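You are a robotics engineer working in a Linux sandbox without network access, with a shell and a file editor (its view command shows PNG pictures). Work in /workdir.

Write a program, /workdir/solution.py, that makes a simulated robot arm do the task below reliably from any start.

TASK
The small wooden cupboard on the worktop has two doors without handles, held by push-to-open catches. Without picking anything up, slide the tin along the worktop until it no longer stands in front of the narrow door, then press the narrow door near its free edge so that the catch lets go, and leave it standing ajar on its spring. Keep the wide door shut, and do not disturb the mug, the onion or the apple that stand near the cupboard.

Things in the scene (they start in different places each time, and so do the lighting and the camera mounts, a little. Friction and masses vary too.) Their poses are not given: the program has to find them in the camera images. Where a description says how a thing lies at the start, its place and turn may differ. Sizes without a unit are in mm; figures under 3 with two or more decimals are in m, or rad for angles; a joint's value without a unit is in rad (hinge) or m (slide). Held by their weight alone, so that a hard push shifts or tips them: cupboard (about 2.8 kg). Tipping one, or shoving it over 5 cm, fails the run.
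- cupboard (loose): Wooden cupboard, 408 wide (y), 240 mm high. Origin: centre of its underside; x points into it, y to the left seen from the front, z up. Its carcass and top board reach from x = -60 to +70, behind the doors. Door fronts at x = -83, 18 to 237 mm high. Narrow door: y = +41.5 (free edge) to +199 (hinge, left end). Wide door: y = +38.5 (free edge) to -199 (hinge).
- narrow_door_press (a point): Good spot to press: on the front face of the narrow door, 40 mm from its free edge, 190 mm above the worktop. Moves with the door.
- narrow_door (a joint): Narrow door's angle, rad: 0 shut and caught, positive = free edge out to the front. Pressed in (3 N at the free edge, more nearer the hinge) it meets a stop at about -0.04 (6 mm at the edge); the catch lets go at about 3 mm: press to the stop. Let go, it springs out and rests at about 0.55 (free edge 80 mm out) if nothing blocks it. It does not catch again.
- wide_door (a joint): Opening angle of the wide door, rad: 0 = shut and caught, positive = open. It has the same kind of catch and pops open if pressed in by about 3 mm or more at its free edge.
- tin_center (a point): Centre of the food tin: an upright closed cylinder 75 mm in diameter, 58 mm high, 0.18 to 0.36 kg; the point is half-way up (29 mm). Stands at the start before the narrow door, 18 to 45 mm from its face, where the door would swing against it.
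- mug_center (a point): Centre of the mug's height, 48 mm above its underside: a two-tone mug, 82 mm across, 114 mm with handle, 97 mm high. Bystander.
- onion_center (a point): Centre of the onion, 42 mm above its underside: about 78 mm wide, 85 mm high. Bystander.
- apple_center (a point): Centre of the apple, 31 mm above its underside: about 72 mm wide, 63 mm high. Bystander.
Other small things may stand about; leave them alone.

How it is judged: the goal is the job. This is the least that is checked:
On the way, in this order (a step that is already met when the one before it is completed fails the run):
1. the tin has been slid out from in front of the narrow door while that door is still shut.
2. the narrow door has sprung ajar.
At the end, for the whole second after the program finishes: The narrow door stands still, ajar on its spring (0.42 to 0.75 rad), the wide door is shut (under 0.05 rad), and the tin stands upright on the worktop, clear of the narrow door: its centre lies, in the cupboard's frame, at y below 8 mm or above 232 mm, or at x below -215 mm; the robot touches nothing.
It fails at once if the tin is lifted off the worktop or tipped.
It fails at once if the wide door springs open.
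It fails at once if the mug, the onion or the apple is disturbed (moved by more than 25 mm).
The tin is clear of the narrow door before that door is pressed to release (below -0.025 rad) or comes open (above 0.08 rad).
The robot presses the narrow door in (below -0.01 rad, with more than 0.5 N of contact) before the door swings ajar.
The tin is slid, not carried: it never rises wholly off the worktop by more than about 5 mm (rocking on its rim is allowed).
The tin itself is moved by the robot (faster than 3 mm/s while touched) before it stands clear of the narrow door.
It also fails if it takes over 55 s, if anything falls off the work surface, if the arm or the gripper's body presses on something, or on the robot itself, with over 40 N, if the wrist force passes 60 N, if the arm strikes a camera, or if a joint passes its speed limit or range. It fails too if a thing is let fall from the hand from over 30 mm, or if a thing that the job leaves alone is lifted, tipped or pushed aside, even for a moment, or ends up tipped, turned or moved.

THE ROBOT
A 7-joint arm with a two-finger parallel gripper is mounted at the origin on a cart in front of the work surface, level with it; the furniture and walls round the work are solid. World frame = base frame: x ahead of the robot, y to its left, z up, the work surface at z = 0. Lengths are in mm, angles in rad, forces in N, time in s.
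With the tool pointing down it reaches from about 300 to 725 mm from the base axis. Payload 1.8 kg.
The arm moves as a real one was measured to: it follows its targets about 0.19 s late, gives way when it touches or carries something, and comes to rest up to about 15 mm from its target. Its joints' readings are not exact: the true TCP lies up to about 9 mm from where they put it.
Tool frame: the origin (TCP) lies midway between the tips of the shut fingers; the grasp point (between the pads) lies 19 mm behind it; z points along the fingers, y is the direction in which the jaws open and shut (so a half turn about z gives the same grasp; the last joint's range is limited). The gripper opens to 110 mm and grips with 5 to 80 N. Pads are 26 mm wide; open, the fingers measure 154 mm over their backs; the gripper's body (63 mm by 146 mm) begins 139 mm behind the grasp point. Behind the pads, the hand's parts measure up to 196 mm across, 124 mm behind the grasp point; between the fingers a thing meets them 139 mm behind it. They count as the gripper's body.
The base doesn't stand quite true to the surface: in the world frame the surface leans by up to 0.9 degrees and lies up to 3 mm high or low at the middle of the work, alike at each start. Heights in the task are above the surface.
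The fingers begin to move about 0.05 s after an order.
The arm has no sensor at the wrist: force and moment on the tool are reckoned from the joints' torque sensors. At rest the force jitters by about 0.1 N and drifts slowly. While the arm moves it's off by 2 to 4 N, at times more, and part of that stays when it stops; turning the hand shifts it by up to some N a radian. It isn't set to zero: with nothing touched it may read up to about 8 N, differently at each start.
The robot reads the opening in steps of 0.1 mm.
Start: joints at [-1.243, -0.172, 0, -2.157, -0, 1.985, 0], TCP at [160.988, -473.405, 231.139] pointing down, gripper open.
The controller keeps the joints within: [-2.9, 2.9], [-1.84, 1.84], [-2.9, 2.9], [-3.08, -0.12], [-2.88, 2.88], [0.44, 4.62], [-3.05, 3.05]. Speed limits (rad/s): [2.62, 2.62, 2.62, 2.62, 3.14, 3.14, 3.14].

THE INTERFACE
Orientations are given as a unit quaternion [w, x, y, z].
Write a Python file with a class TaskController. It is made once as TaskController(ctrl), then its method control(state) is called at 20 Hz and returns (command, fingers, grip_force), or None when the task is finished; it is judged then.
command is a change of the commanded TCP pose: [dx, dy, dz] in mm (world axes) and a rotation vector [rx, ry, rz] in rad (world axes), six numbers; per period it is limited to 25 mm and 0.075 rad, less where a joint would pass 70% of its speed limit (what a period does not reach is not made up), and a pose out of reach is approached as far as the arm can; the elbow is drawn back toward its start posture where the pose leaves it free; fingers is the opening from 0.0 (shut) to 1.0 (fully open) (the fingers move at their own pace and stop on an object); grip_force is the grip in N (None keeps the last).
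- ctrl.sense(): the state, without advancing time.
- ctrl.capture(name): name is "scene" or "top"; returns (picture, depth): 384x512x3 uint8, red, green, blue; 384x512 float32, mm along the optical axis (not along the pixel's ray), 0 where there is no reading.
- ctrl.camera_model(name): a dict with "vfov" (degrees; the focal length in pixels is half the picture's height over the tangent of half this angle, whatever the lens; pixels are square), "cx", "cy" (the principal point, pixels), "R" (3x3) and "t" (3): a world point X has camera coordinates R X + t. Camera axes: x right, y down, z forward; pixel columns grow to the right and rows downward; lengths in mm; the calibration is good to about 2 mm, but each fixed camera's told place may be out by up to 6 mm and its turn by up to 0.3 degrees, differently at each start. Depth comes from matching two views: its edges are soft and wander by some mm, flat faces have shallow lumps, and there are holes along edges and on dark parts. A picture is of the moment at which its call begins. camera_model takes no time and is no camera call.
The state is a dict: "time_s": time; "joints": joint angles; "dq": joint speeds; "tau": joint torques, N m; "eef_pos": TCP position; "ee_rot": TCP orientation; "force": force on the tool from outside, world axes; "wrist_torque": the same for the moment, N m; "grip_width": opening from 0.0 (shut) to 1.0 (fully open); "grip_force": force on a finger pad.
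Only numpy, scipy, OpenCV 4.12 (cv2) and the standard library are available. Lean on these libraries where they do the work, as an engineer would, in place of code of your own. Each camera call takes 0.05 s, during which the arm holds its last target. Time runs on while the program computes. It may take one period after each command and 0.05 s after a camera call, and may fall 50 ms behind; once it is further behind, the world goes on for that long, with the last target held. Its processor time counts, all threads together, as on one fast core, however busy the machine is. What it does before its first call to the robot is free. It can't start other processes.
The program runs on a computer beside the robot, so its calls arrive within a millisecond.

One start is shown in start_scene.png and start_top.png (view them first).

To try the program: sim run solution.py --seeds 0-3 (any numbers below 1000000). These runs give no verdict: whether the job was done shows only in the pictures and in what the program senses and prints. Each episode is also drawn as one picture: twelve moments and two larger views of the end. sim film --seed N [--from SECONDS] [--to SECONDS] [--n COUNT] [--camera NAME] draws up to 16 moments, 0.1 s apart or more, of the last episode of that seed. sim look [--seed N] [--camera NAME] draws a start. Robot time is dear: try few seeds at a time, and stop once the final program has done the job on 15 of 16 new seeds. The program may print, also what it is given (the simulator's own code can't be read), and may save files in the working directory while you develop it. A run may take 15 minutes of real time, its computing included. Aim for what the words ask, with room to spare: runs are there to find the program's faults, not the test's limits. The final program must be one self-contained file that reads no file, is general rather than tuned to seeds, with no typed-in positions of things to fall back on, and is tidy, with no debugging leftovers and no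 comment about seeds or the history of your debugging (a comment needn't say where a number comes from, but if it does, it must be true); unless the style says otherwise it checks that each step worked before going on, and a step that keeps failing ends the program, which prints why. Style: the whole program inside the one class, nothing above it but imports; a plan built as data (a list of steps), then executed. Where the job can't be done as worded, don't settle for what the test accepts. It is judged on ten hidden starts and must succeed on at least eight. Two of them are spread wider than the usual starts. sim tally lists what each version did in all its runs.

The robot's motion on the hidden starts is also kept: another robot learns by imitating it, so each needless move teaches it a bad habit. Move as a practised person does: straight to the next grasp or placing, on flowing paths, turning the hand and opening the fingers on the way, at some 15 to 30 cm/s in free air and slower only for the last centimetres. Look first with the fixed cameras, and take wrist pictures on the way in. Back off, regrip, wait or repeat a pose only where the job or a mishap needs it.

View /workdir/start_scene.png

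View /workdir/start_top.png

```bash
cd /workdir; ls -la; sim --help; sim run --help; sim look --help; sim film --help; nproc; python3 -c "import numpy, scipy, cv2; print(numpy.__version__, scipy.__version__, cv2.__version__)"
```

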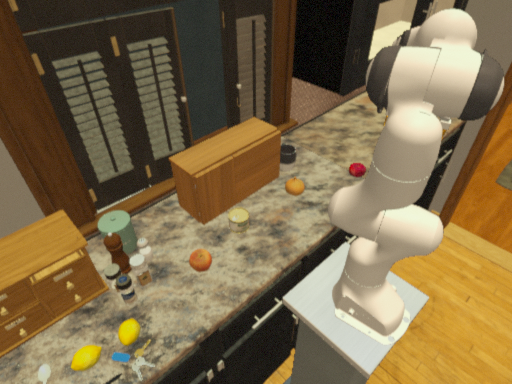

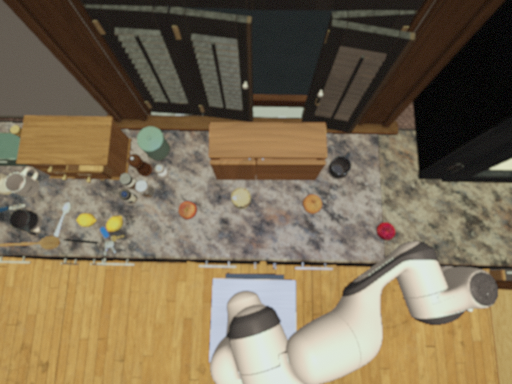

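```text
total 636
drwxr-xr-x  3 agent agent   4096 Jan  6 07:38 .
drwxr-xr-x 23 root  root    4096 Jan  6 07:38 ..
drwxr-xr-x  2 agent agent   4096 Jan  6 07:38 pics
-rw-r--r--  1 agent agent 340883 Jan  1  1970 start_scene.png
-rw-r--r--  1 agent agent 294768 Jan  1  1970 start_top.png
usage: sim [-h] {run,look,film,tally} ...

positional arguments:
  {run,look,film,tally}

options:
  -h, --help            show this help message and exit
usage: sim run [-h] [--seeds SEEDS] [--film] program

positional arguments:
  program

options:
  -h, --help     show this help message and exit
  --seeds SEEDS
  --film
usage: sim look [-h] [--seed SEED] [--camera CAMERA]

options:
  -h, --help       show this help message and exit
  --seed SEED
  --camera CAMERA
usage: sim film [-h] [--seed SEED] [--from START] [--to STOP] [--n N]
                [--camera CAMERA]

options:
  -h, --help       show this help message and exit
  --seed SEED
  --from START
  --to STOP
  --n N
  --camera CAMERA
4
2.3.5 1.16.1 4.12.0
```

```bash
cd /workdir; mkdir -p data; cat > grab.py <<'E'
import numpy as np, pickle, time, os
class TaskController:
    def __init__(s, ctrl):
        d={}
        for n in ("scene","top"):
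            d[n]=[ctrl.capture(n) for _ in range(3)]
            d[n+"_m"]=ctrl.camera_model(n)
        d["state"]=ctrl.sense()
        fn="data/g_%d.pkl"%int(time.time()*1000)
        pickle.dump(d,open(fn,"wb"))
        print(fn, d["state"], d["scene_m"], d["top_m"])
    def control(s, state):
        return None
E
sim run grab.py --seeds 0-7; ls data pics
```

```text
seed 0: ran (1.6 s)
  peaks (forces smoothed over 0.04 s; joint_speed as a share of its limit): {'wrist_N': 0.05, 'joint_speed': 0.0}
  printed:
    data/g_1799221164830.pkl {'time_s': 0.3, 'joints': array([-1.24298738e+00, -1.72528402e-01,  1.65686652e-04, -2.15580607e+00,
           -1.74072926e-06,  1.98528467e+00, -5.87458756e-06]), 'dq': array([-0.00124197,  0.00180055, -0.00052508, -0.00147584, -0.00026295,
            0.00031801,  0.00019097]), 'tau': array([ -1.3570439 , -29.01600808,  -1.49870483,  27.27195591,
             0.41923481,   3.3412174 ,   0.09284897]), 'eef_pos': array([ 161.24934564, -473.9098662 ,  231.990283  ]), 'ee_rot': array([ 5.96435834e-04,  8.13058691e-01, -5.82180863e-01,  8.07158191e-04]), 'force': array([ 1.94392294,  2.22235932, -3.99752103]), 'wrist_torque': array([ 0.34359684, -0.13356281,  0.08591329]), 'grip_force': 0.0, 'grip_width': 0.9995294117647058} {'vfov': 58.39690943141274, 'cx': 251.4294146083351, 'cy': 190.1504716926609, 'R': array([[-0.69682661, -0.71705421, -0.01630718],
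           [-0.45898489,  0.46327775, -0.75809406],
           [ 0.55114929, -0.52077537, -0.65194131]]), 't': array([ 287.06925104,  311.57485122, 1021.31488867])} {'vfov': 56.52468932180697, 'cx': 254.78696143925558, 'cy': 191.9024361406131, 'R': array([[-0.10881321, -0.99403446,  0.00742872],
           [-0.9693268 ,  0.10444591, -0.22247834],
           [ 0.22037524, -0.03140944, -0.97490933]]), 't': array([  52.67079028,  486.61774847, 1340.02944129])}
seed 1: ran (1.6 s)
  peaks (forces smoothed over 0.04 s; joint_speed as a share of its limit): {'wrist_N': 0.05, 'joint_speed': 0.0}
  printed:
    data/g_1799221164724.pkl {'time_s': 0.3, 'joints': array([-1.24300212e+00, -1.72542295e-01,  1.85047281e-04, -2.15577242e+00,
            1.04140567e-05,  1.98529147e+00,  5.49230989e-06]), 'dq': array([-0.00123689, -0.00047248, -0.00100449, -0.00063491,  0.00010675,
            0.00177367, -0.00086439]), 'tau': array([ 7.10494818e-01, -2.79288245e+01,  5.77728180e-01,  2.47788814e+01,
            8.33512395e-01,  2.30021724e+00, -2.54346670e-02]), 'eef_pos': array([ 161.2601821 , -473.92531951,  232.01377406]), 'ee_rot': array([ 6.09074933e-04,  8.13055203e-01, -5.82185688e-01,  8.31525878e-04]), 'force': array([-0.27294606, -3.44613319, -1.07284926]), 'wrist_torque': array([-0.00680365,  0.00406754, -0.02323669]), 'grip_force': 0.0, 'grip_width': 0.9995294117647058} {'vfov': 58.39690943141274, 'cx': 251.4294146083351, 'cy': 190.1504716926609, 'R': array([[-6.63369991e-01, -7.48291557e-01,  3.01949517e-05],
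           [-4.86625648e-01,  4.31369177e-01, -7.59681586e-01],
           [ 5.68450292e-01, -5.03964660e-01, -6.50295230e-01]]), 't': array([ 322.64410728,  327.73930742, 1015.38851114])} {'vfov': 56.52468932180697, 'cx': 254.78696143925558, 'cy': 191.9024361406131, 'R': array([[-0.18607325, -0.98253537, -0.00099671],
           [-0.9626833 ,  0.18251636, -0.19982153],
           [ 0.19651364, -0.03622193, -0.9798318 ]]), 't': array([  67.57783382,  450.81566781, 1346.87446945])}
seed 2: ran (1.6 s)
  peaks (forces smoothed over 0.04 s; joint_speed as a share of its limit): {'wrist_N': 0.05, 'joint_speed': 0.0}
  printed:
    data/g_1799221164704.pkl {'time_s': 0.3, 'joints': array([-1.24300011e+00, -1.72518294e-01,  1.62667136e-04, -2.15580566e+00,
           -9.44750082e-06,  1.98529135e+00, -9.88758383e-06]), 'dq': array([-0.00259264, -0.00114951,  0.00065154, -0.00250138,  0.00033296,
           -0.00015051,  0.00031583]), 'tau': array([ 1.59763941e-01, -2.89313531e+01,  6.46778222e-02,  2.65836312e+01,
            5.17974400e-01,  2.83134832e+00,  2.72772004e-02]), 'eef_pos': array([ 161.24036573, -473.91448641,  231.98600993]), 'ee_rot': array([ 5.98224450e-04,  8.13056192e-01, -5.82184355e-01,  8.04024716e-04]), 'force': array([-0.07165649, -0.54562628, -3.84171   ]), 'wrist_torque': array([ 0.08752584, -0.29907326,  0.03848893]), 'grip_force': 0.0, 'grip_width': 0.9995294117647058} {'vfov': 58.39690943141274, 'cx': 251.4294146083351, 'cy': 190.1504716926609, 'R': array([[-0.6709482 , -0.74148566,  0.0052461 ],
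           [-0.48738297,  0.43566425, -0.75673939],
           [ 0.55882587, -0.51028979, -0.65369563]]), 't': array([ 284.35726945,  324.82878153, 1026.46941149])} {'vfov': 56.52468932180697, 'cx': 254.78696143925558, 'cy': 191.9024361406131, 'R': array([[-0.13127581, -0.99134349, -0.00217828],
           [-0.96770193,  0.12862156, -0.21681666],
           [ 0.21521996, -0.02635485, -0.97620991]]), 't': array([  50.54691402,  471.40503061, 1369.03213504])}
seed 3: ran (1.6 s)
  peaks (forces smoothed over 0.04 s; joint_speed as a share of its limit): {'wrist_N': 0.05, 'joint_speed': 0.0}
  printed:
    data/g_1799221164672.pkl {'time_s': 0.3, 'joints': array([-1.24298939e+00, -1.72539684e-01,  1.66117071e-04, -2.15579205e+00,
           -5.80711500e-06,  1.98530198e+00,  6.14322462e-06]), 'dq': array([-0.00017491, -0.0012358 ,  0.00014614, -0.00099394,  0.00250283,
            0.0007535 ,  0.00068303]), 'tau': array([ -0.74506798, -25.99539594,  -0.91263265,  24.05761964,
             0.6259587 ,   2.38243031,   0.05522934]), 'eef_pos': array([ 161.25172846, -473.92293746,  232.00410224]), 'ee_rot': array([ 6.10378499e-04,  8.13055189e-01, -5.82185717e-01,  8.23375996e-04]), 'force': array([1.30673335, 0.83592985, 1.67695683]), 'wrist_torque': array([-0.02296048, -0.08586764,  0.0516623 ]), 'grip_force': 0.0, 'grip_width': 0.9995294117647058} {'vfov': 58.39690943141274, 'cx': 251.4294146083351, 'cy': 190.1504716926609, 'R': array([[-0.65402735, -0.75611674,  0.02314514],
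           [-0.5044887 ,  0.41316639, -0.75814556],
           [ 0.56368376, -0.50752439, -0.65167447]]), 't': array([ 295.45147291,  338.77957845, 1027.35209237])} {'vfov': 56.52468932180697, 'cx': 254.78696143925558, 'cy': 191.9024361406131, 'R': array([[-0.09498347, -0.99545221,  0.00728262],
           [-0.97448193,  0.09148295, -0.20497764],
           [ 0.20337921, -0.02656627, -0.97873956]]), 't': array([  31.96623046,  470.31887349, 1366.57644144])}
seed 4: ran (1.6 s)
  peaks (forces smoothed over 0.04 s; joint_speed as a share of its limit): {'wrist_N': 0.05, 'joint_speed': 0.0}
  printed:
    data/g_1799221170675.pkl {'time_s': 0.3, 'joints': array([-1.24299671e+00, -1.72531365e-01,  1.72039152e-04, -2.15579193e+00,
           -1.97431813e-06,  1.98526824e+00,  5.43220946e-06]), 'dq': array([-0.00040511, -0.0013164 , -0.00073299, -0.00117175,  0.00056487,
           -0.00020228, -0.00158884]), 'tau': array([  2.15286382, -27.34285935,   1.97881352,  25.33015943,
             1.76688419,   2.66688162,   0.22408044]), 'eef_pos': array([ 161.24792245, -473.91099395,  231.99700268]), 'ee_rot': array([ 5.97158520e-04,  8.13054535e-01, -5.82186667e-01,  8.07053812e-04]), 'force': array([-4.44424398, -1.27360786, -0.88702566]), 'wrist_torque': array([-0.2195465 ,  0.64352051,  0.22241836]), 'grip_force': 0.0, 'grip_width': 0.9995294117647058} {'vfov': 58.39690943141274, 'cx': 251.4294146083351, 'cy': 190.1504716926609, 'R': array([[-0.67516428, -0.73756959,  0.0120123 ],
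           [-0.49082779,  0.43702379, -0.75372295],
           [ 0.55067347, -0.51478279, -0.6570825 ]]), 't': array([ 302.32795413,  329.50761725, 1043.88882363])} {'vfov': 56.52468932180697, 'cx': 254.78696143925558, 'cy': 191.9024361406131, 'R': array([[-0.17134667, -0.98520995, -0.00129167],
           [-0.95962415,  0.16719338, -0.22620317],
           [ 0.22307357, -0.03751964, -0.97407929]]), 't': array([  64.90980659,  489.11763495, 1330.14574948])}
seed 5: ran (1.6 s)
  peaks (forces smoothed over 0.04 s; joint_speed as a share of its limit): {'wrist_N': 0.05, 'joint_speed': 0.0}
  printed:
    data/g_1799221170606.pkl {'time_s': 0.3, 'joints': array([-1.24298844e+00, -1.72540976e-01,  1.63835125e-04, -2.15579094e+00,
           -4.09264642e-06,  1.98528475e+00, -1.79681458e-06]), 'dq': array([ 0.0016573 , -0.00131928, -0.00088179,  0.00127274,  0.00136165,
           -0.00133058, -0.00175682]), 'tau': array([  0.92500958, -26.81583176,   0.70656125,  23.85830629,
             1.12851802,   1.46282443,  -0.31596692]), 'eef_pos': array([ 161.24987316, -473.9178695 ,  232.00374558]), 'ee_rot': array([ 6.05267483e-04,  8.13056928e-01, -5.82183301e-01,  8.17914670e-04]), 'force': array([-0.16233879, -2.77589948, -0.78017791]), 'wrist_torque': array([-0.97237951,  0.15784409, -0.30475483]), 'grip_force': 0.0, 'grip_width': 0.9995294117647058} {'vfov': 58.39690943141274, 'cx': 251.4294146083351, 'cy': 190.1504716926609, 'R': array([[-0.66729233, -0.74478889, -0.00323498],
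           [-0.46714429,  0.42191212, -0.77702405],
           [ 0.58008376, -0.51699098, -0.6294626 ]]), 't': array([ 322.40749296,  343.79417494, 1018.09594101])} {'vfov': 56.52468932180697, 'cx': 254.78696143925558, 'cy': 191.9024361406131, 'R': array([[-0.13641412, -0.99064929,  0.00227385],
           [-0.9639139 ,  0.13220224, -0.23106829],
           [ 0.22860703, -0.03371277, -0.97293488]]), 't': array([  49.71275341,  479.52225844, 1364.03225301])}
seed 6: ran (1.6 s)
  peaks (forces smoothed over 0.04 s; joint_speed as a share of its limit): {'wrist_N': 0.05, 'joint_speed': 0.0}
  printed:
    data/g_1799221170691.pkl {'time_s': 0.3, 'joints': array([-1.24300036e+00, -1.72529988e-01,  1.69165969e-04, -2.15580386e+00,
           -9.80850063e-06,  1.98528270e+00,  2.01248479e-06]), 'dq': array([ 7.35218706e-04,  1.05399960e-04,  3.66036590e-04, -5.48516743e-04,
            8.13239806e-05, -1.07515359e-03, -4.10395303e-04]), 'tau': array([  0.30282629, -26.84662014,   0.14025658,  25.98619067,
             0.43629022,   3.51445358,  -0.59304638]), 'eef_pos': array([ 161.24273254, -473.91255512,  231.99194744]), 'ee_rot': array([ 6.00213189e-04,  8.13054559e-01, -5.82186633e-01,  8.05573883e-04]), 'force': array([-0.75032819,  3.54953312,  0.32344401]), 'wrist_torque': array([ 0.57804921,  0.14334505, -0.58880842]), 'grip_force': 0.0, 'grip_width': 0.9995294117647058} {'vfov': 58.39690943141274, 'cx': 251.4294146083351, 'cy': 190.1504716926609, 'R': array([[-0.68615645, -0.7273097 , -0.01448895],
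           [-0.46411475,  0.45301721, -0.76116549],
           [ 0.56016679, -0.51555408, -0.64839584]]), 't': array([ 327.16530903,  334.18109893, 1038.67809484])} {'vfov': 56.52468932180697, 'cx': 254.78696143925558, 'cy': 191.9024361406131, 'R': array([[-0.05079354, -0.99862156,  0.01322859],
           [-0.97609215,  0.04683595, -0.21225105],
           [ 0.2113389 , -0.02369331, -0.97712563]]), 't': array([   3.27442832,  465.07052802, 1367.74416427])}
seed 7: ran (1.6 s)
  peaks (forces smoothed over 0.04 s; joint_speed as a share of its limit): {'wrist_N': 0.05, 'joint_speed': 0.0}
  printed:
    data/g_1799221171048.pkl {'time_s': 0.3, 'joints': array([-1.24299255e+00, -1.72541460e-01,  1.60996956e-04, -2.15578607e+00,
            2.42320792e-06,  1.98526694e+00,  6.82667611e-06]), 'dq': array([-3.91984252e-04, -6.63773986e-05, -1.51402370e-03,  2.01569730e-03,
           -2.19325404e-03, -9.04354227e-04,  6.93890634e-04]), 'tau': array([ 1.62107046e-01, -2.68984713e+01,  2.26144900e-02,  2.39853503e+01,
            7.11741824e-01,  1.95788962e+00, -1.16967225e-01]), 'eef_pos': array([ 161.24708435, -473.91451883,  232.00471704]), 'ee_rot': array([ 5.99020269e-04,  8.13051651e-01, -5.82190682e-01,  8.14734460e-04]), 'force': array([ 0.79165907, -2.4950412 ,  0.2262989 ]), 'wrist_torque': array([-0.28156081, -0.11346054, -0.10838198]), 'grip_force': 0.0, 'grip_width': 0.9995294117647058} {'vfov': 58.39690943141274, 'cx': 251.4294146083351, 'cy': 190.1504716926609, 'R': array([[-0.67074921, -0.74166509, -0.00532819],
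           [-0.46127374,  0.42277208, -0.78005789],
           [ 0.58079431, -0.52076546, -0.62568466]]), 't': array([ 293.48889288,  344.78825548, 1014.03852741])} {'vfov': 56.52468932180697, 'cx': 254.78696143925558, 'cy': 191.9024361406131, 'R': array([[-0.26720817, -0.96363646,  0.00213488],
           [-0.94201075,  0.26074353, -0.21125472],
           [ 0.2030161 , -0.05846007, -0.97742871]]), 't': array([  87.33018523,  457.67684085, 1339.12060726])}
8 run
data:
g_1799221164672.pkl
g_1799221164704.pkl
g_1799221164724.pkl
g_1799221164830.pkl
g_1799221170606.pkl
g_1799221170675.pkl
g_1799221170691.pkl
g_1799221171048.pkl

pics:
```

```bash
cd /workdir/data; mv g_1799221164830.pkl s0.pkl; mv g_1799221164724.pkl s1.pkl; mv g_1799221164704.pkl s2.pkl; mv g_1799221164672.pkl s3.pkl; mv g_1799221170675.pkl s4.pkl; mv g_1799221170606.pkl s5.pkl; mv g_1799221170691.pkl s6.pkl; mv g_1799221171048.pkl s7.pkl; cd ..
cat > viz.py <<'E'
import pickle,numpy as np,cv2
def cloud(d,m):
    f=192/np.tan(np.radians(m['vfov'])/2)
    v,u=np.mgrid[:384,:512]
    P=np.stack([(u-m['cx'])/f*d,(v-m['cy'])/f*d,d],-1)
    return (P-m['t'])@m['R']
if __name__=="__main__":
  rows=[];rows2=[]
  for s in range(8):
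    D=pickle.load(open(f'data/s{s}.pkl','rb'))
    a=cv2.resize(D['top'][0][0][90:280,130:420],None,fx=1.7,fy=1.7,interpolation=cv2.INTER_CUBIC)
    b=cv2.resize(D['scene'][0][0][100:290,120:410],None,fx=1.7,fy=1.7,interpolation=cv2.INTER_CUBIC)
    rows.append(np.hstack([a,b]))
  cv2.imwrite('o.png',np.hstack([np.vstack(rows[:4]),np.vstack(rows[4:])])[...,::-1])
  D=pickle.load(open('data/s0.pkl','rb'))
  ims=[]
  for n in('top','scene'):
    d=D[n][0][1];W=cloud(d,D[n+'_m'])
    h=cv2.applyColorMap(np.clip((W[...,2]+20)/280*255,0,255).astype(np.uint8),cv2.COLORMAP_TURBO);h[d==0]=0
    ims.append(cv2.resize(h,None,fx=2,fy=2,interpolation=cv2.INTER_NEAREST))
    print(np.std(D[n][0][1]-D[n][1][1],where=(D[n][0][1]>0)&(D[n][1][1]>0)), np.median(np.abs(D[n][0][1]-D[n][1][1])))
  cv2.imwrite('h.png',np.hstack(ims))
E
python3 viz.py
```

View /workdir/o.png

View /workdir/h.png

```text
7.3668003 3.5257568
7.322079 2.9111938
```

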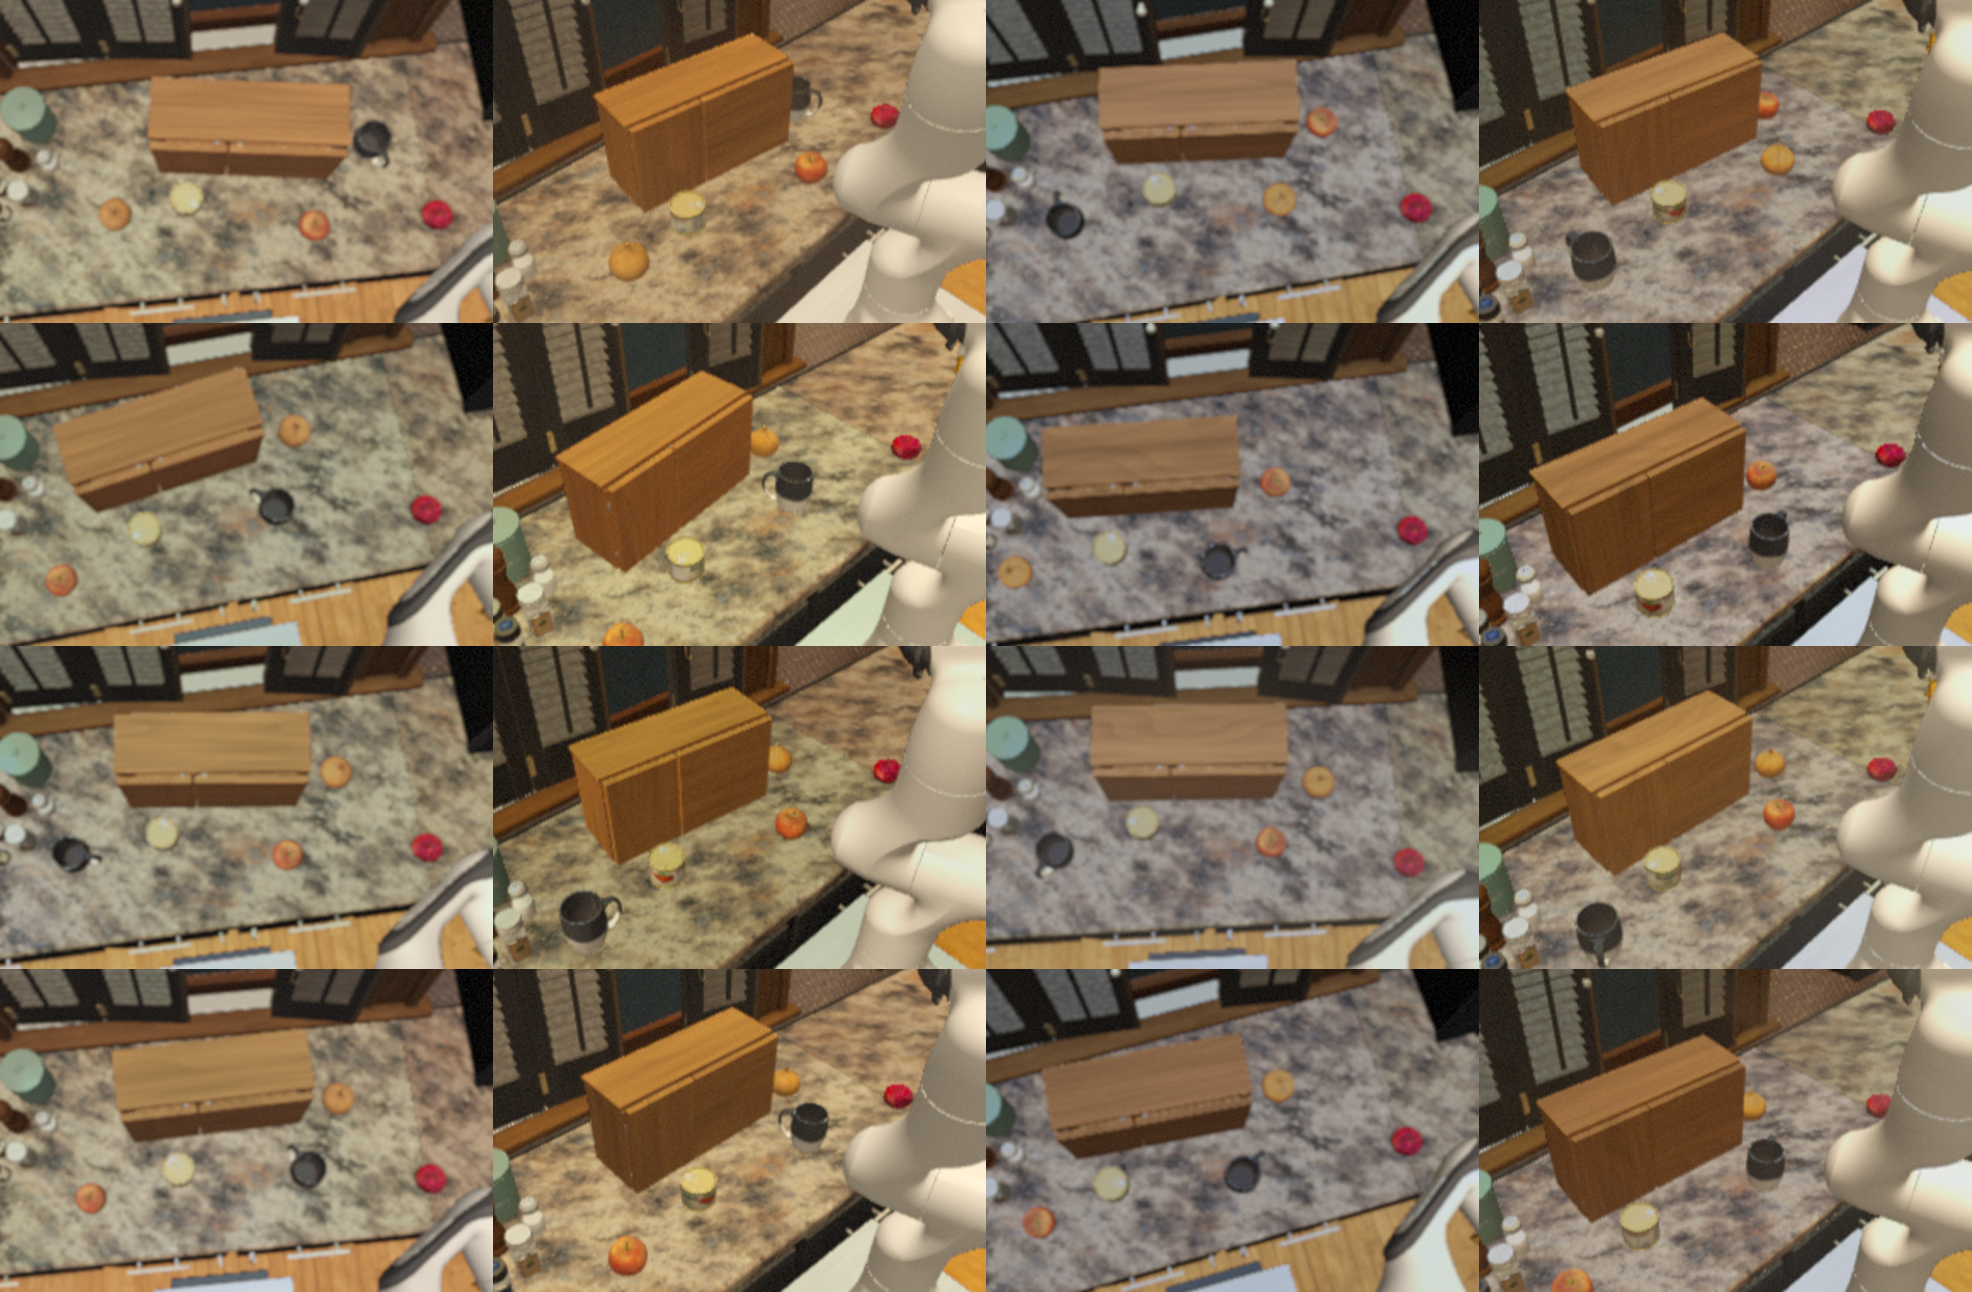

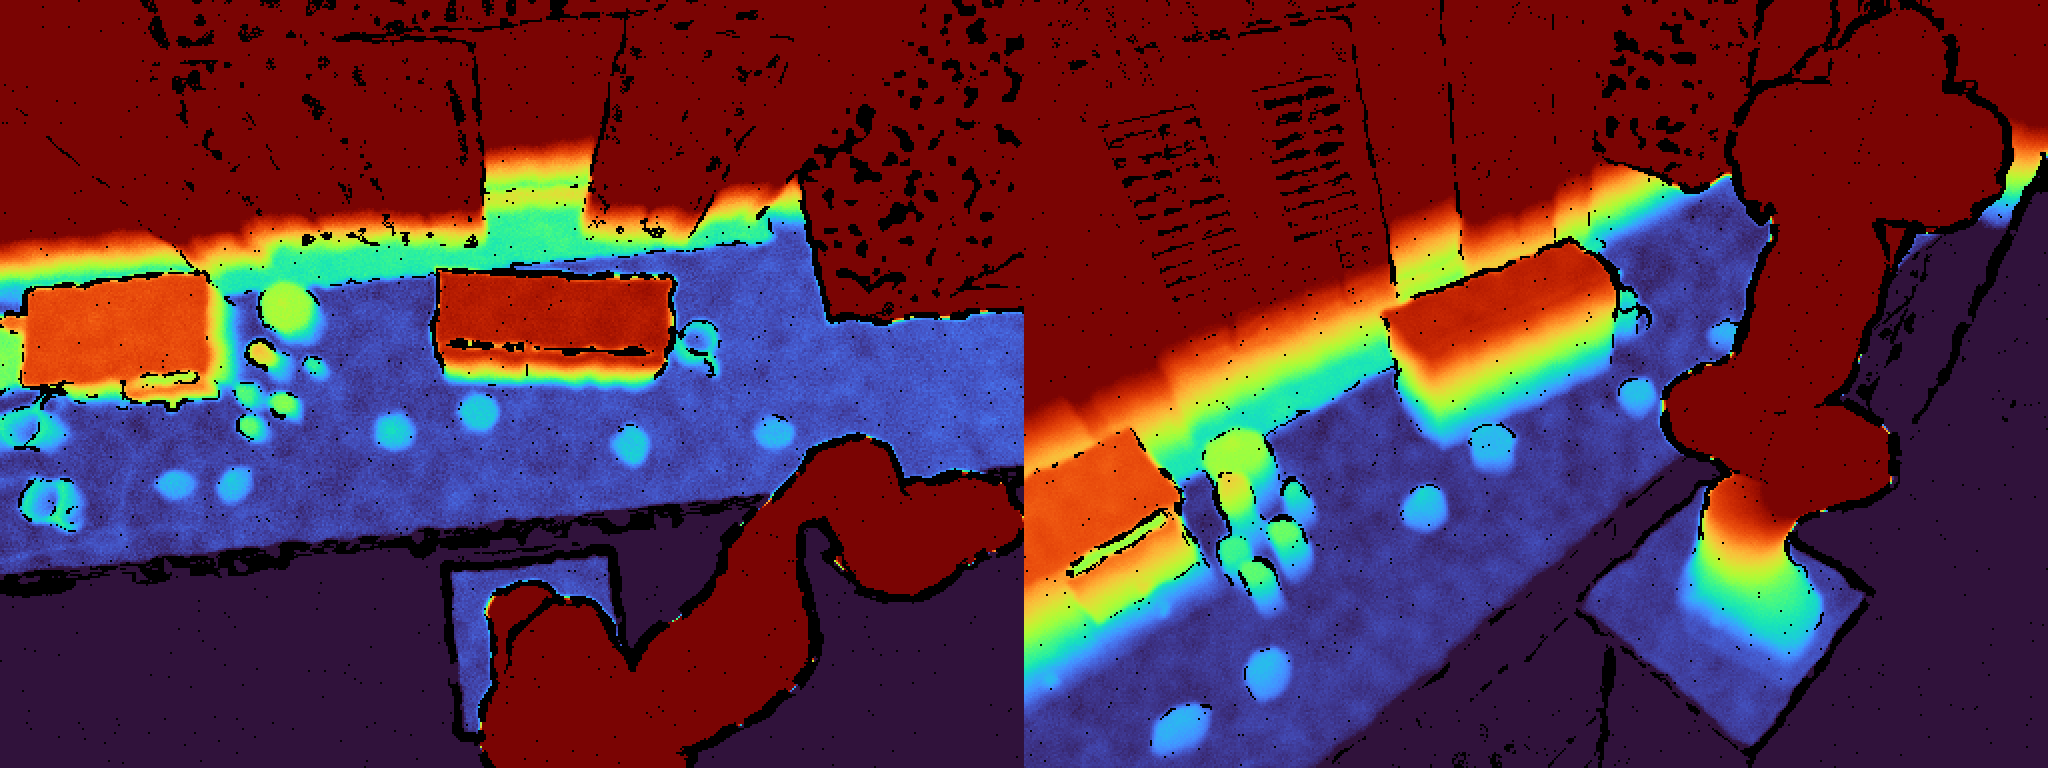

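```bash
cd /workdir; cat > v2.py <<'E'
import pickle,numpy as np,cv2
from viz import cloud
out=[]
for s in range(8):
    D=pickle.load(open(f'data/s{s}.pkl','rb'))
    row=[]
    for n in('top','scene'):
        ds=np.stack([x[1] for x in D[n]]);ok=(ds>0).all(0);d=ds.mean(0)
        W=cloud(d,D[n+'_m'])[ok]
        m=(W[:,0]>200)&(W[:,0]<850)&(abs(W[:,1])<500)&(W[:,2]<300)
        W=W[m];W=W[np.argsort(W[:,2])]
        t=W[(abs(W[:,2])<18)&(W[:,0]>280)&(W[:,0]<720)]
        for _ in range(4):
            A=np.c_[t[:,:2]-[500,0],np.ones(len(t))];c=np.linalg.lstsq(A,t[:,2],rcond=None)[0];r=t[:,2]-A@c;t=t[abs(r)<2.5*r.std()]
        print(s,n,c.round(4),r.std().round(2))
        im=np.zeros((325,500,3),np.uint8)
        col=cv2.applyColorMap(np.clip((W[:,2]+20)/280*255,0,255).astype(np.uint8),cv2.COLORMAP_TURBO)[:,0]
        i=((850-W[:,0])/2).astype(int);j=((500-W[:,1])/2).astype(int)
        for a in (0,1):
          for b in (0,1):
            im[np.clip(i+a,0,324),np.clip(j+b,0,499)]=col
        for x in range(300,850,100): im[(850-x)//2,::4]=255
        for y in range(-400,500,100): im[::4,(500-y)//2]=255
        row.append(im)
    out.append(np.hstack(row))
cv2.imwrite('o.png',np.hstack([np.vstack(out[:4]),np.vstack(out[4:])]))
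E
python3 v2.py; sim look --seed 0 --camera wrist; sim look --seed 0; ls pics
```

View /workdir/o.png

```text
0 top [ 0.0014 -0.0058  1.1663] 2.95
0 scene [-3.5000e-03 -2.0000e-03 -5.2388e+00] 2.15
1 top [ 2.0000e-03 -6.0000e-04 -6.7866e+00] 2.96
1 scene [ 2.7000e-03 -2.4000e-03 -3.5729e+00] 2.25
2 top [ 0.0009 -0.0039  0.2778] 2.94
2 scene [ 3.7000e-03 -5.0000e-04 -2.7027e+00] 2.13
3 top [ 1.000e-04 -8.800e-03  4.004e-01] 3.02
3 scene [ 2.7000e-03 -9.1000e-03  6.2166e+00] 2.31
4 top [ 2.4000e-03 -4.2000e-03 -5.8242e+00] 2.79
4 scene [-0.0056 -0.0077  0.8148] 2.49
5 top [ 0.0044 -0.0043  3.934 ] 2.88
5 scene [-0.0044 -0.0062 -2.012 ] 2.39
6 top [ 3.9000e-03 -8.0000e-03 -6.2709e+00] 2.92
6 scene [ 1.2000e-03 -3.8000e-03  3.4603e+00] 2.13
7 top [ 0.0033 -0.0062 -3.2336] 2.88
7 scene [-1.2000e-03 -4.6000e-03 -2.1412e+00] 2.27
picture: /workdir/pics/look_2.png
look_2.png
refused: cameras: scene, top
```

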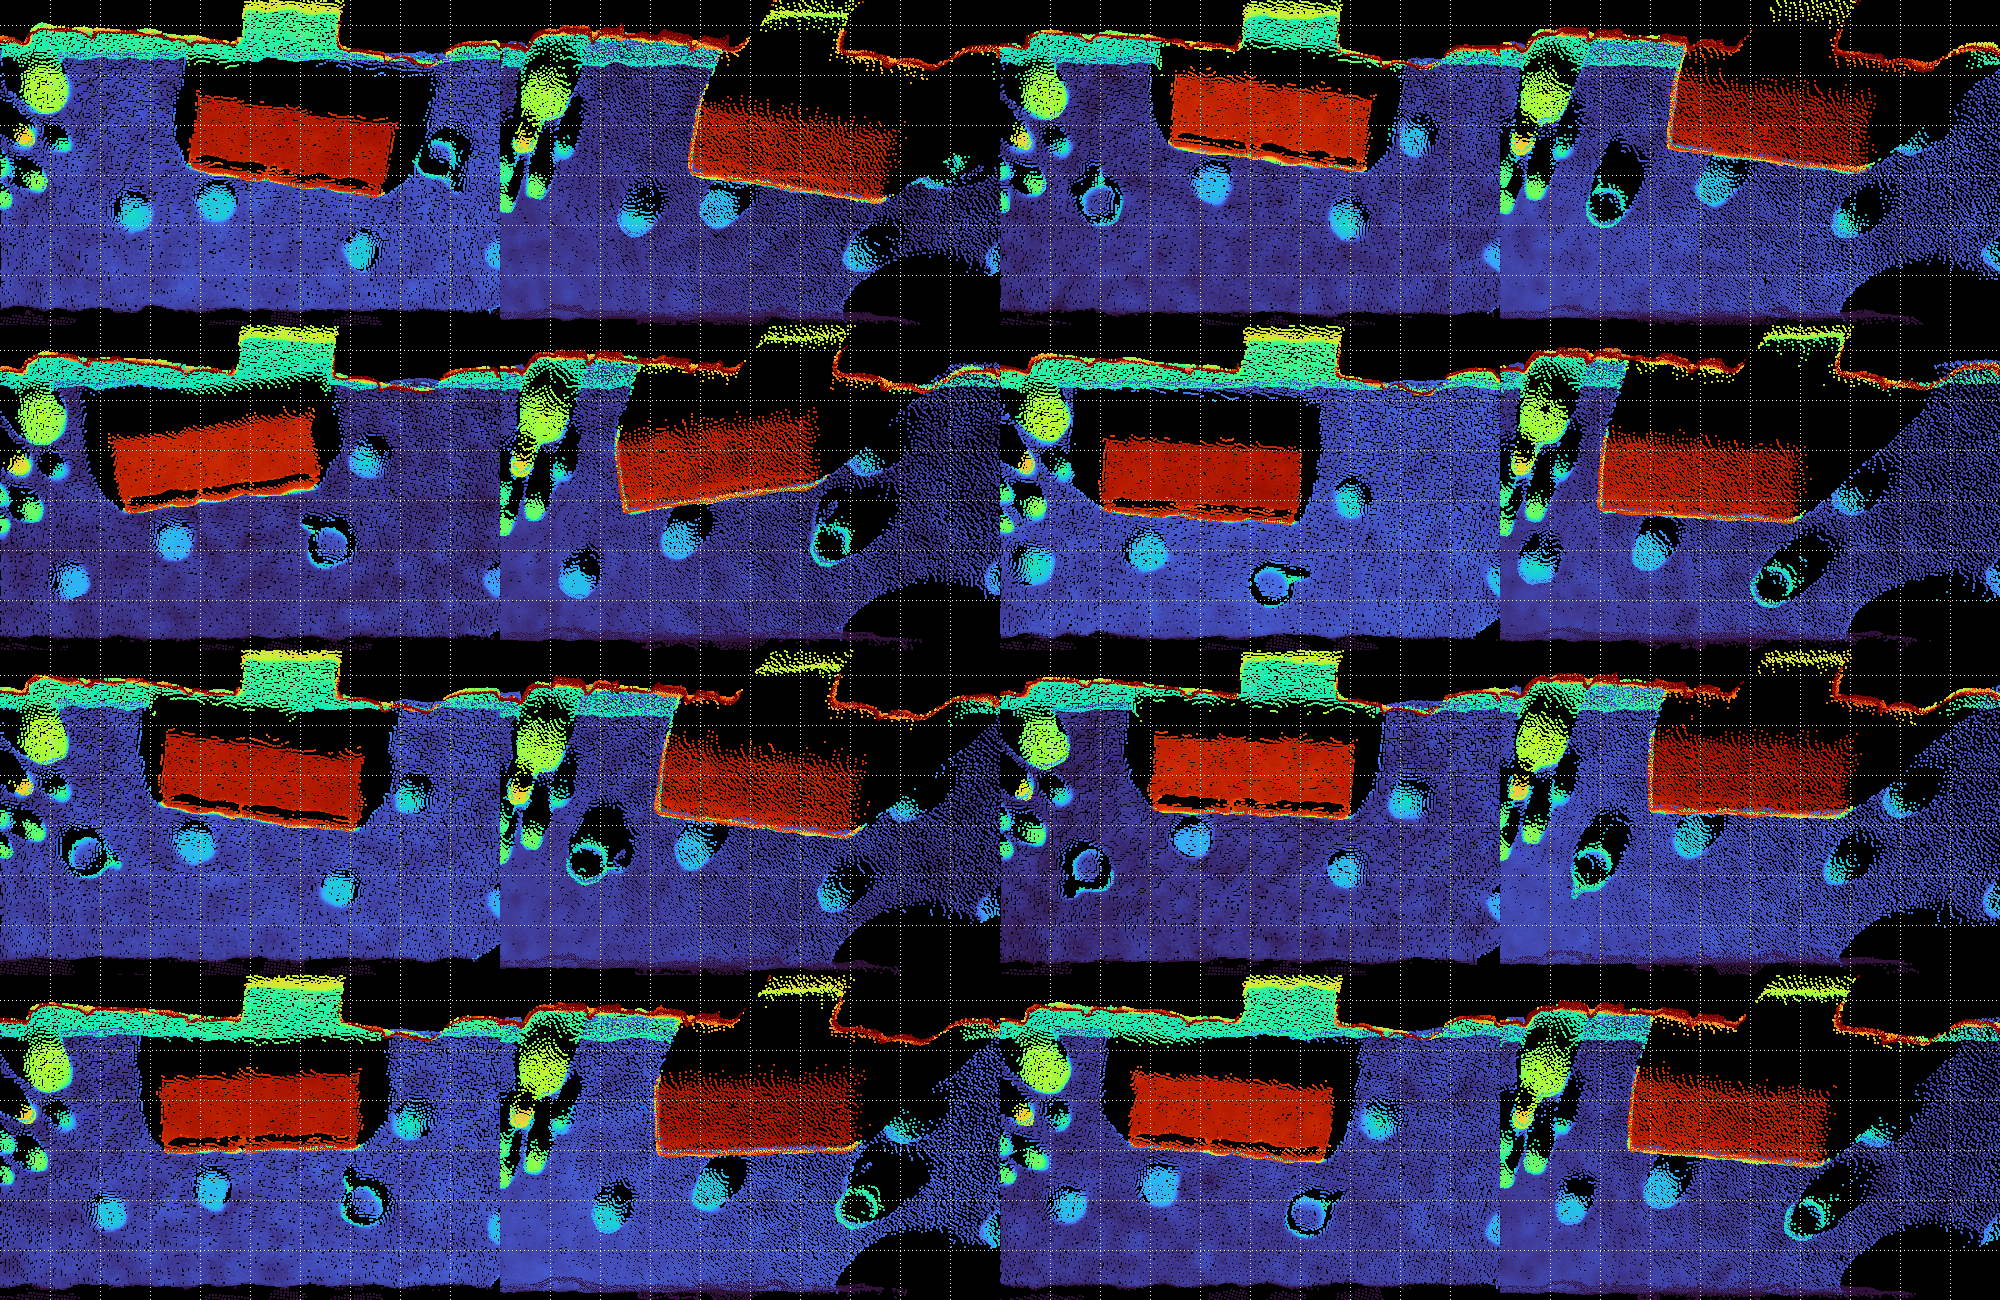

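```bash
cd /workdir; cat > kin.py <<'E'
import numpy as np
from scipy.spatial.transform import Rotation as Ro
DH=[(0,333,0),(0,0,-90),(0,316,90),(82.5,0,90),(-82.5,384,-90),(0,0,90),(88,0,90)]
def fk(q,L=0):
    T=np.eye(4);Ts=[]
    for (a,d,al),th in zip(DH,q):
        al=np.radians(al);c,s,ca,sa=np.cos(th),np.sin(th),np.cos(al),np.sin(al)
        T=T@np.array([[c,-s,0,a],[s*ca,c*ca,-sa,-sa*d],[s*sa,c*sa,ca,ca*d],[0,0,0,1]]);Ts.append(T)
    E=np.eye(4);E[2,3]=107+L
    return T@E,Ts
q0=np.array([-1.243,-0.172,0,-2.157,0,1.985,0])
L=fk(q0)[0][2,3]-231.139
def jac(q):
    T,Ts=fk(q,L)
    return np.array([np.r_[np.cross(t[:3,2],T[:3,3]-t[:3,3])/1000,t[:3,2]] for t in Ts]).T,T
def ik(p,R,q):
    q=q.copy()
    for _ in range(400):
        J,T=jac(q);e=np.r_[(p-T[:3,3])/1000,Ro.from_matrix(R@T[:3,:3].T).as_rotvec()]
        Jp=np.linalg.pinv(J);q+=0.1*Jp@e+0.02*(np.eye(7)-Jp@J)@(q0-q)
    return q
if __name__=="__main__":
    print(fk(q0)[0].round(3),L)
    base=np.array([[0,-1,0],[-1,0,0],[0,0,-1.]])
    for t in (20,30,40):
        R=Ro.from_euler('y',-t,degrees=True).as_matrix()@base
        for p in ([380,200,25],[360,0,25],[480,100,25],[480,100,180],[360,100,200]):
            q=ik(np.array(p),R,q0);print(t,p,q.round(2),fk(q,L)[1][5][:3,3].round())
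E
python3 kin.py
cat > per.py <<'E'
import pickle,numpy as np,cv2
from scipy import ndimage, optimize
from viz import cloud
def level(W):
    t=W[(abs(W[:,2])<20)&(W[:,0]>280)&(W[:,0]<720)&(abs(W[:,1])<450)][::3]
    for _ in range(4):
        A=np.c_[t[:,:2],np.ones(len(t))];c=np.linalg.lstsq(A,t[:,2],rcond=None)[0];r=t[:,2]-A@c;t=t[abs(r)<2.5*r.std()]
    n=np.array([-c[0],-c[1],1])
    return c
for s in range(8):
    D=pickle.load(open(f'data/s{s}.pkl','rb'))
    for n in('top','scene'):
        ds=np.stack([x[1] for x in D[n]][:2]);ok=(ds>0).all(0);d=ds.mean(0)
        W=cloud(d,D[n+'_m'])[ok]
        W=W[(W[:,0]>200)&(W[:,0]<740)&(abs(W[:,1])<550)&(W[:,2]<300)]
        c=level(W);W[:,2]-=W[:,:2]@c[:2]+c[2]
        top=W[(abs(W[:,2]-240)<10)&(W[:,0]>350)]
        im=np.zeros((200,280),np.uint8);ij=((top[:,:2]+[0,560])/4).astype(int);im[ij[:,0],ij[:,1]]=1
        lab,k=ndimage.label(ndimage.binary_closing(im,iterations=2));l=lab[ij[:,0],ij[:,1]];top=top[l==np.bincount(l)[1:].argmax()+1]
        (cx,cy),(w,h),a=cv2.minAreaRect(top[:,:2].astype(np.float32))
        yaw=np.radians((a+45)%90-45);o=np.array([cx,cy])
        for it in range(3):
            R=np.array([[np.cos(yaw),-np.sin(yaw)],[np.sin(yaw),np.cos(yaw)]]);C=np.c_[(W[:,:2]-o)@R,W[:,2]]
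            f=C[(abs(C[:,0]+(78 if it==0 else 83))<(18 if it==0 else 10))&(abs(C[:,1])<185)&(C[:,2]>70)&(C[:,2]<215)]
            k=np.polyfit(f[:,1],f[:,0],1);res=(f[:,0]-np.polyval(k,f[:,1])).std();o=o+R[:,0]*(k[1]+83);yaw-=k[0]
        R=np.array([[np.cos(yaw),-np.sin(yaw)],[np.sin(yaw),np.cos(yaw)]]);C=np.c_[(W[:,:2]-o)@R,W[:,2]]
        T=(top[:,:2]-o)@R;ye=np.percentile(T[:,1],[1,99]);o=o+R[:,1]*ye.mean();C[:,1]-=ye.mean()
        side=C[(abs(C[:,1]-204)<15)&(abs(C[:,0])<50)&(C[:,2]>40)&(C[:,2]<210)]
        t=C[(C[:,0]<-95)&(C[:,0]>-215)&(C[:,1]>20)&(C[:,1]<220)&(C[:,2]>48)&(C[:,2]<68)]
        print(s,n,o.round(1),np.degrees(yaw).round(1),'w',np.diff(ye).round(),'res',res.round(1),len(f),'side',np.median(side[:,1]).round(1) if len(side) else 0,len(side),'tin',t.mean(0).round(1),len(t),(o+R@t.mean(0)[:2]).round(1))
        if n=='top':
            ob=C[(C[:,2]>20)&(C[:,0]<-100)&(C[:,2]<130)&(abs(C[:,1])<450)];ij=((ob[:,:2]+[600,600])/5).astype(int);im=np.zeros((240,240),bool);im[ij[:,0],ij[:,1]]=1
            lab,k=ndimage.label(ndimage.binary_dilation(im,iterations=2));l=lab[ij[:,0],ij[:,1]]
            print('     ',[(ob[l==i,:2].min(0).round().tolist(),ob[l==i].max(0).round().tolist()) for i in range(1,k+1) if (l==i).sum()>40])
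E
python3 per.py
```

```text
[[ 3.22000e-01 -9.47000e-01 -0.00000e+00  1.60956e+02]
 [-9.47000e-01 -3.22000e-01 -0.00000e+00 -4.73310e+02]
 [ 0.00000e+00  0.00000e+00 -1.00000e+00  4.72436e+02]
 [ 0.00000e+00  0.00000e+00  0.00000e+00  1.00000e+00]] 241.29688713968767
20 [380, 200, 25] [-0.56 -0.47  1.45 -2.86  1.01  2.91  1.52] [178. 204. 322.]
20 [360, 0, 25] [-0.33 -0.41  0.71 -3.08  1.25  3.    0.73] [186.  66. 332.]
20 [480, 100, 25] [-1.22 -0.23  1.65 -2.73  0.81  3.04  1.25] [282. 128. 324.]
20 [480, 100, 180] [-0.64 -0.68  0.91 -2.64  0.71  2.43  1.31] [281. 123. 478.]
20 [360, 100, 200] [-0.38 -1.19  0.73 -2.89  0.77  2.1   1.33] [161. 121. 498.]
30 [380, 200, 25] [-0.62 -0.31  1.67 -2.95  1.04  3.32  1.62] [130. 196. 283.]
30 [360, 0, 25] [-0.21 -0.26  0.15 -3.32 -0.15  3.59  1.67] [110.  -9. 283.]
30 [480, 100, 25] [-1.1  -0.76  1.71 -2.71  1.9   2.75  0.55] [266. 175. 304.]
30 [480, 100, 180] [-0.49 -0.74  0.9  -2.81  0.89  2.67  1.24] [234. 129. 440.]
30 [360, 100, 200] [-0.18 -1.37  0.76 -3.07  0.83  2.24  1.4 ] [111. 115. 458.]
40 [380, 200, 25] [ 2.79 -3.84  2.04 -4.15 -0.99  2.01  2.15] [100. 152. 244.]
40 [360, 0, 25] [ 1.86 -0.97 -1.92 -3.26  0.51  4.54  0.66] [ 95.  69. 257.]
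40 [480, 100, 25] [-1.01 -0.96  1.79 -2.76  2.37  2.7   0.33] [234. 183. 274.]
40 [480, 100, 180] [-0.32 -0.69  0.91 -2.93  1.14  2.99  1.11] [196. 139. 396.]
40 [360, 100, 200] [ 0.11 -1.52  0.83 -3.26  0.81  2.4   1.61] [ 69.  97. 410.]
0 top [566.9 -80.9] -8.1 w [382.] res 2.1 975 side 201.2 2 tin [-145.4  128.1   55.3] 217 [441.1  66.5]
      [([-237.0, -206.0], [-154.0, -132.0, 61.0]), ([-222.0, 253.0], [-145.0, 332.0, 73.0]), ([-193.0, -450.0], [-129.0, -414.0, 50.0]), ([-180.0, 90.0], [-106.0, 173.0, 62.0])]
0 scene [559.5 -79. ] -8.7 w [386.] res 2.2 2701 side 192.7 378 tin [-146.   123.5   54.3] 277 [433.7  65.1]
1 top [584.2  71.2] 7.4 w [388.] res 2.6 934 side 208.0 1 tin [-157.3  101.8   53.4] 198 [415.1 152. ]
      [([-248.0, -258.0], [-138.0, -155.0, 87.0]), ([-243.0, 281.0], [-171.0, 351.0, 61.0]), ([-192.0, 62.0], [-113.0, 142.0, 62.0])]
1 scene [586.9  73.1] 8.1 w [387.] res 2.3 2348 side 192.2 618 tin [-157.2   97.6   52.9] 240 [417.4 147.4]
2 top [594.9 -22.9] -7.3 w [384.] res 2.6 995 side 203.7 7 tin [-150.7  114.4   52.7] 205 [460.1 109.8]
      [([-244.0, 257.0], [-143.0, 381.0, 88.0]), ([-235.0, -222.0], [-165.0, -145.0, 64.0]), ([-189.0, 75.0], [-106.0, 161.0, 61.0]), ([-184.0, 415.0], [-139.0, 450.0, 105.0])]
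2 scene [582.6 -12.9] -7.1 w [386.] res 2.0 2759 side 193.7 347 tin [-149.   113.1   53.3] 259 [448.7 117.8]
3 top [583.8 -18.6] 1.5 w [381.] res 2.1 914 side 210.4 1 tin [-163.9  100.2   51.8] 159 [417.4  77.3]
      [([-241.0, -259.0], [-126.0, -154.0, 83.0]), ([-235.0, 270.0], [-164.0, 341.0, 63.0]), ([-201.0, 65.0], [-117.0, 134.0, 59.0]), ([-113.0, 427.0], [-100.0, 450.0, 113.0])]
3 scene [579.8  -6. ] 1.8 w [386.] res 2.0 2405 side 193.8 546 tin [-162.7   94.    52. ] 222 [414.2  82.9]
4 top [615.6 -39.9] -7.1 w [379.] res 2.6 1104 side 201.3 3 tin [-150.5   97.5   54.8] 205 [478.3  75.4]
      [([-257.0, 271.0], [-135.0, 374.0, 90.0]), ([-225.0, -213.0], [-141.0, -140.0, 75.0]), ([-213.0, 430.0], [-154.0, 450.0, 115.0]), ([-186.0, 64.0], [-103.0, 144.0, 63.0]), ([-132.0, 386.0], [-100.0, 434.0, 86.0])]
4 scene [614.8 -36.1] -7.1 w [392.] res 2.4 2626 side 193.8 354 tin [-150.5   92.4   53.3] 227 [477.   74.2]
5 top [549.1  97.7] -3.7 w [380.] res 2.4 782 side 204.1 12 tin [-162.7   96.3   52.3] 201 [392.9 204.2]
      [([-254.0, -221.0], [-159.0, -109.0, 85.0]), ([-255.0, 407.0], [-196.0, 439.0, 53.0]), ([-239.0, 283.0], [-163.0, 367.0, 74.0]), ([-197.0, 56.0], [-115.0, 138.0, 58.0]), ([-139.0, 369.0], [-100.0, 438.0, 106.0])]
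5 scene [552.6 106. ] -3.3 w [387.] res 1.9 2943 side 191.2 342 tin [-165.9   90.3   54.2] 281 [392.1 205.7]
6 top [606.6  -4.6] -1.9 w [392.] res 1.9 983 side 0 0 tin [-142.1  113.3   51.3] 165 [468.4 113.4]
      [([-266.0, 272.0], [-149.0, 374.0, 87.0]), ([-227.0, -226.0], [-149.0, -154.0, 64.0]), ([-174.0, 76.0], [-101.0, 162.0, 57.0]), ([-162.0, 411.0], [-103.0, 449.0, 113.0])]
6 scene [607.8   6.7] -1.7 w [390.] res 2.6 2466 side 192.9 476 tin [-141.6  110.7   53.8] 215 [469.5 121.4]
7 top [575.1  38. ] -5.1 w [387.] res 1.9 915 side 0 0 tin [-159.7  125.8   52.1] 222 [427.3 177.5]
      [([-249.0, 273.0], [-177.0, 347.0, 63.0]), ([-235.0, -229.0], [-138.0, -126.0, 84.0]), ([-200.0, 92.0], [-111.0, 174.0, 58.0]), ([-182.0, 352.0], [-100.0, 450.0, 113.0])]
7 scene [569.7  47.2] -5.0 w [385.] res 2.2 2962 side 191.8 372 tin [-161.3  119.4   53. ] 285 [419.5 180.3]
```

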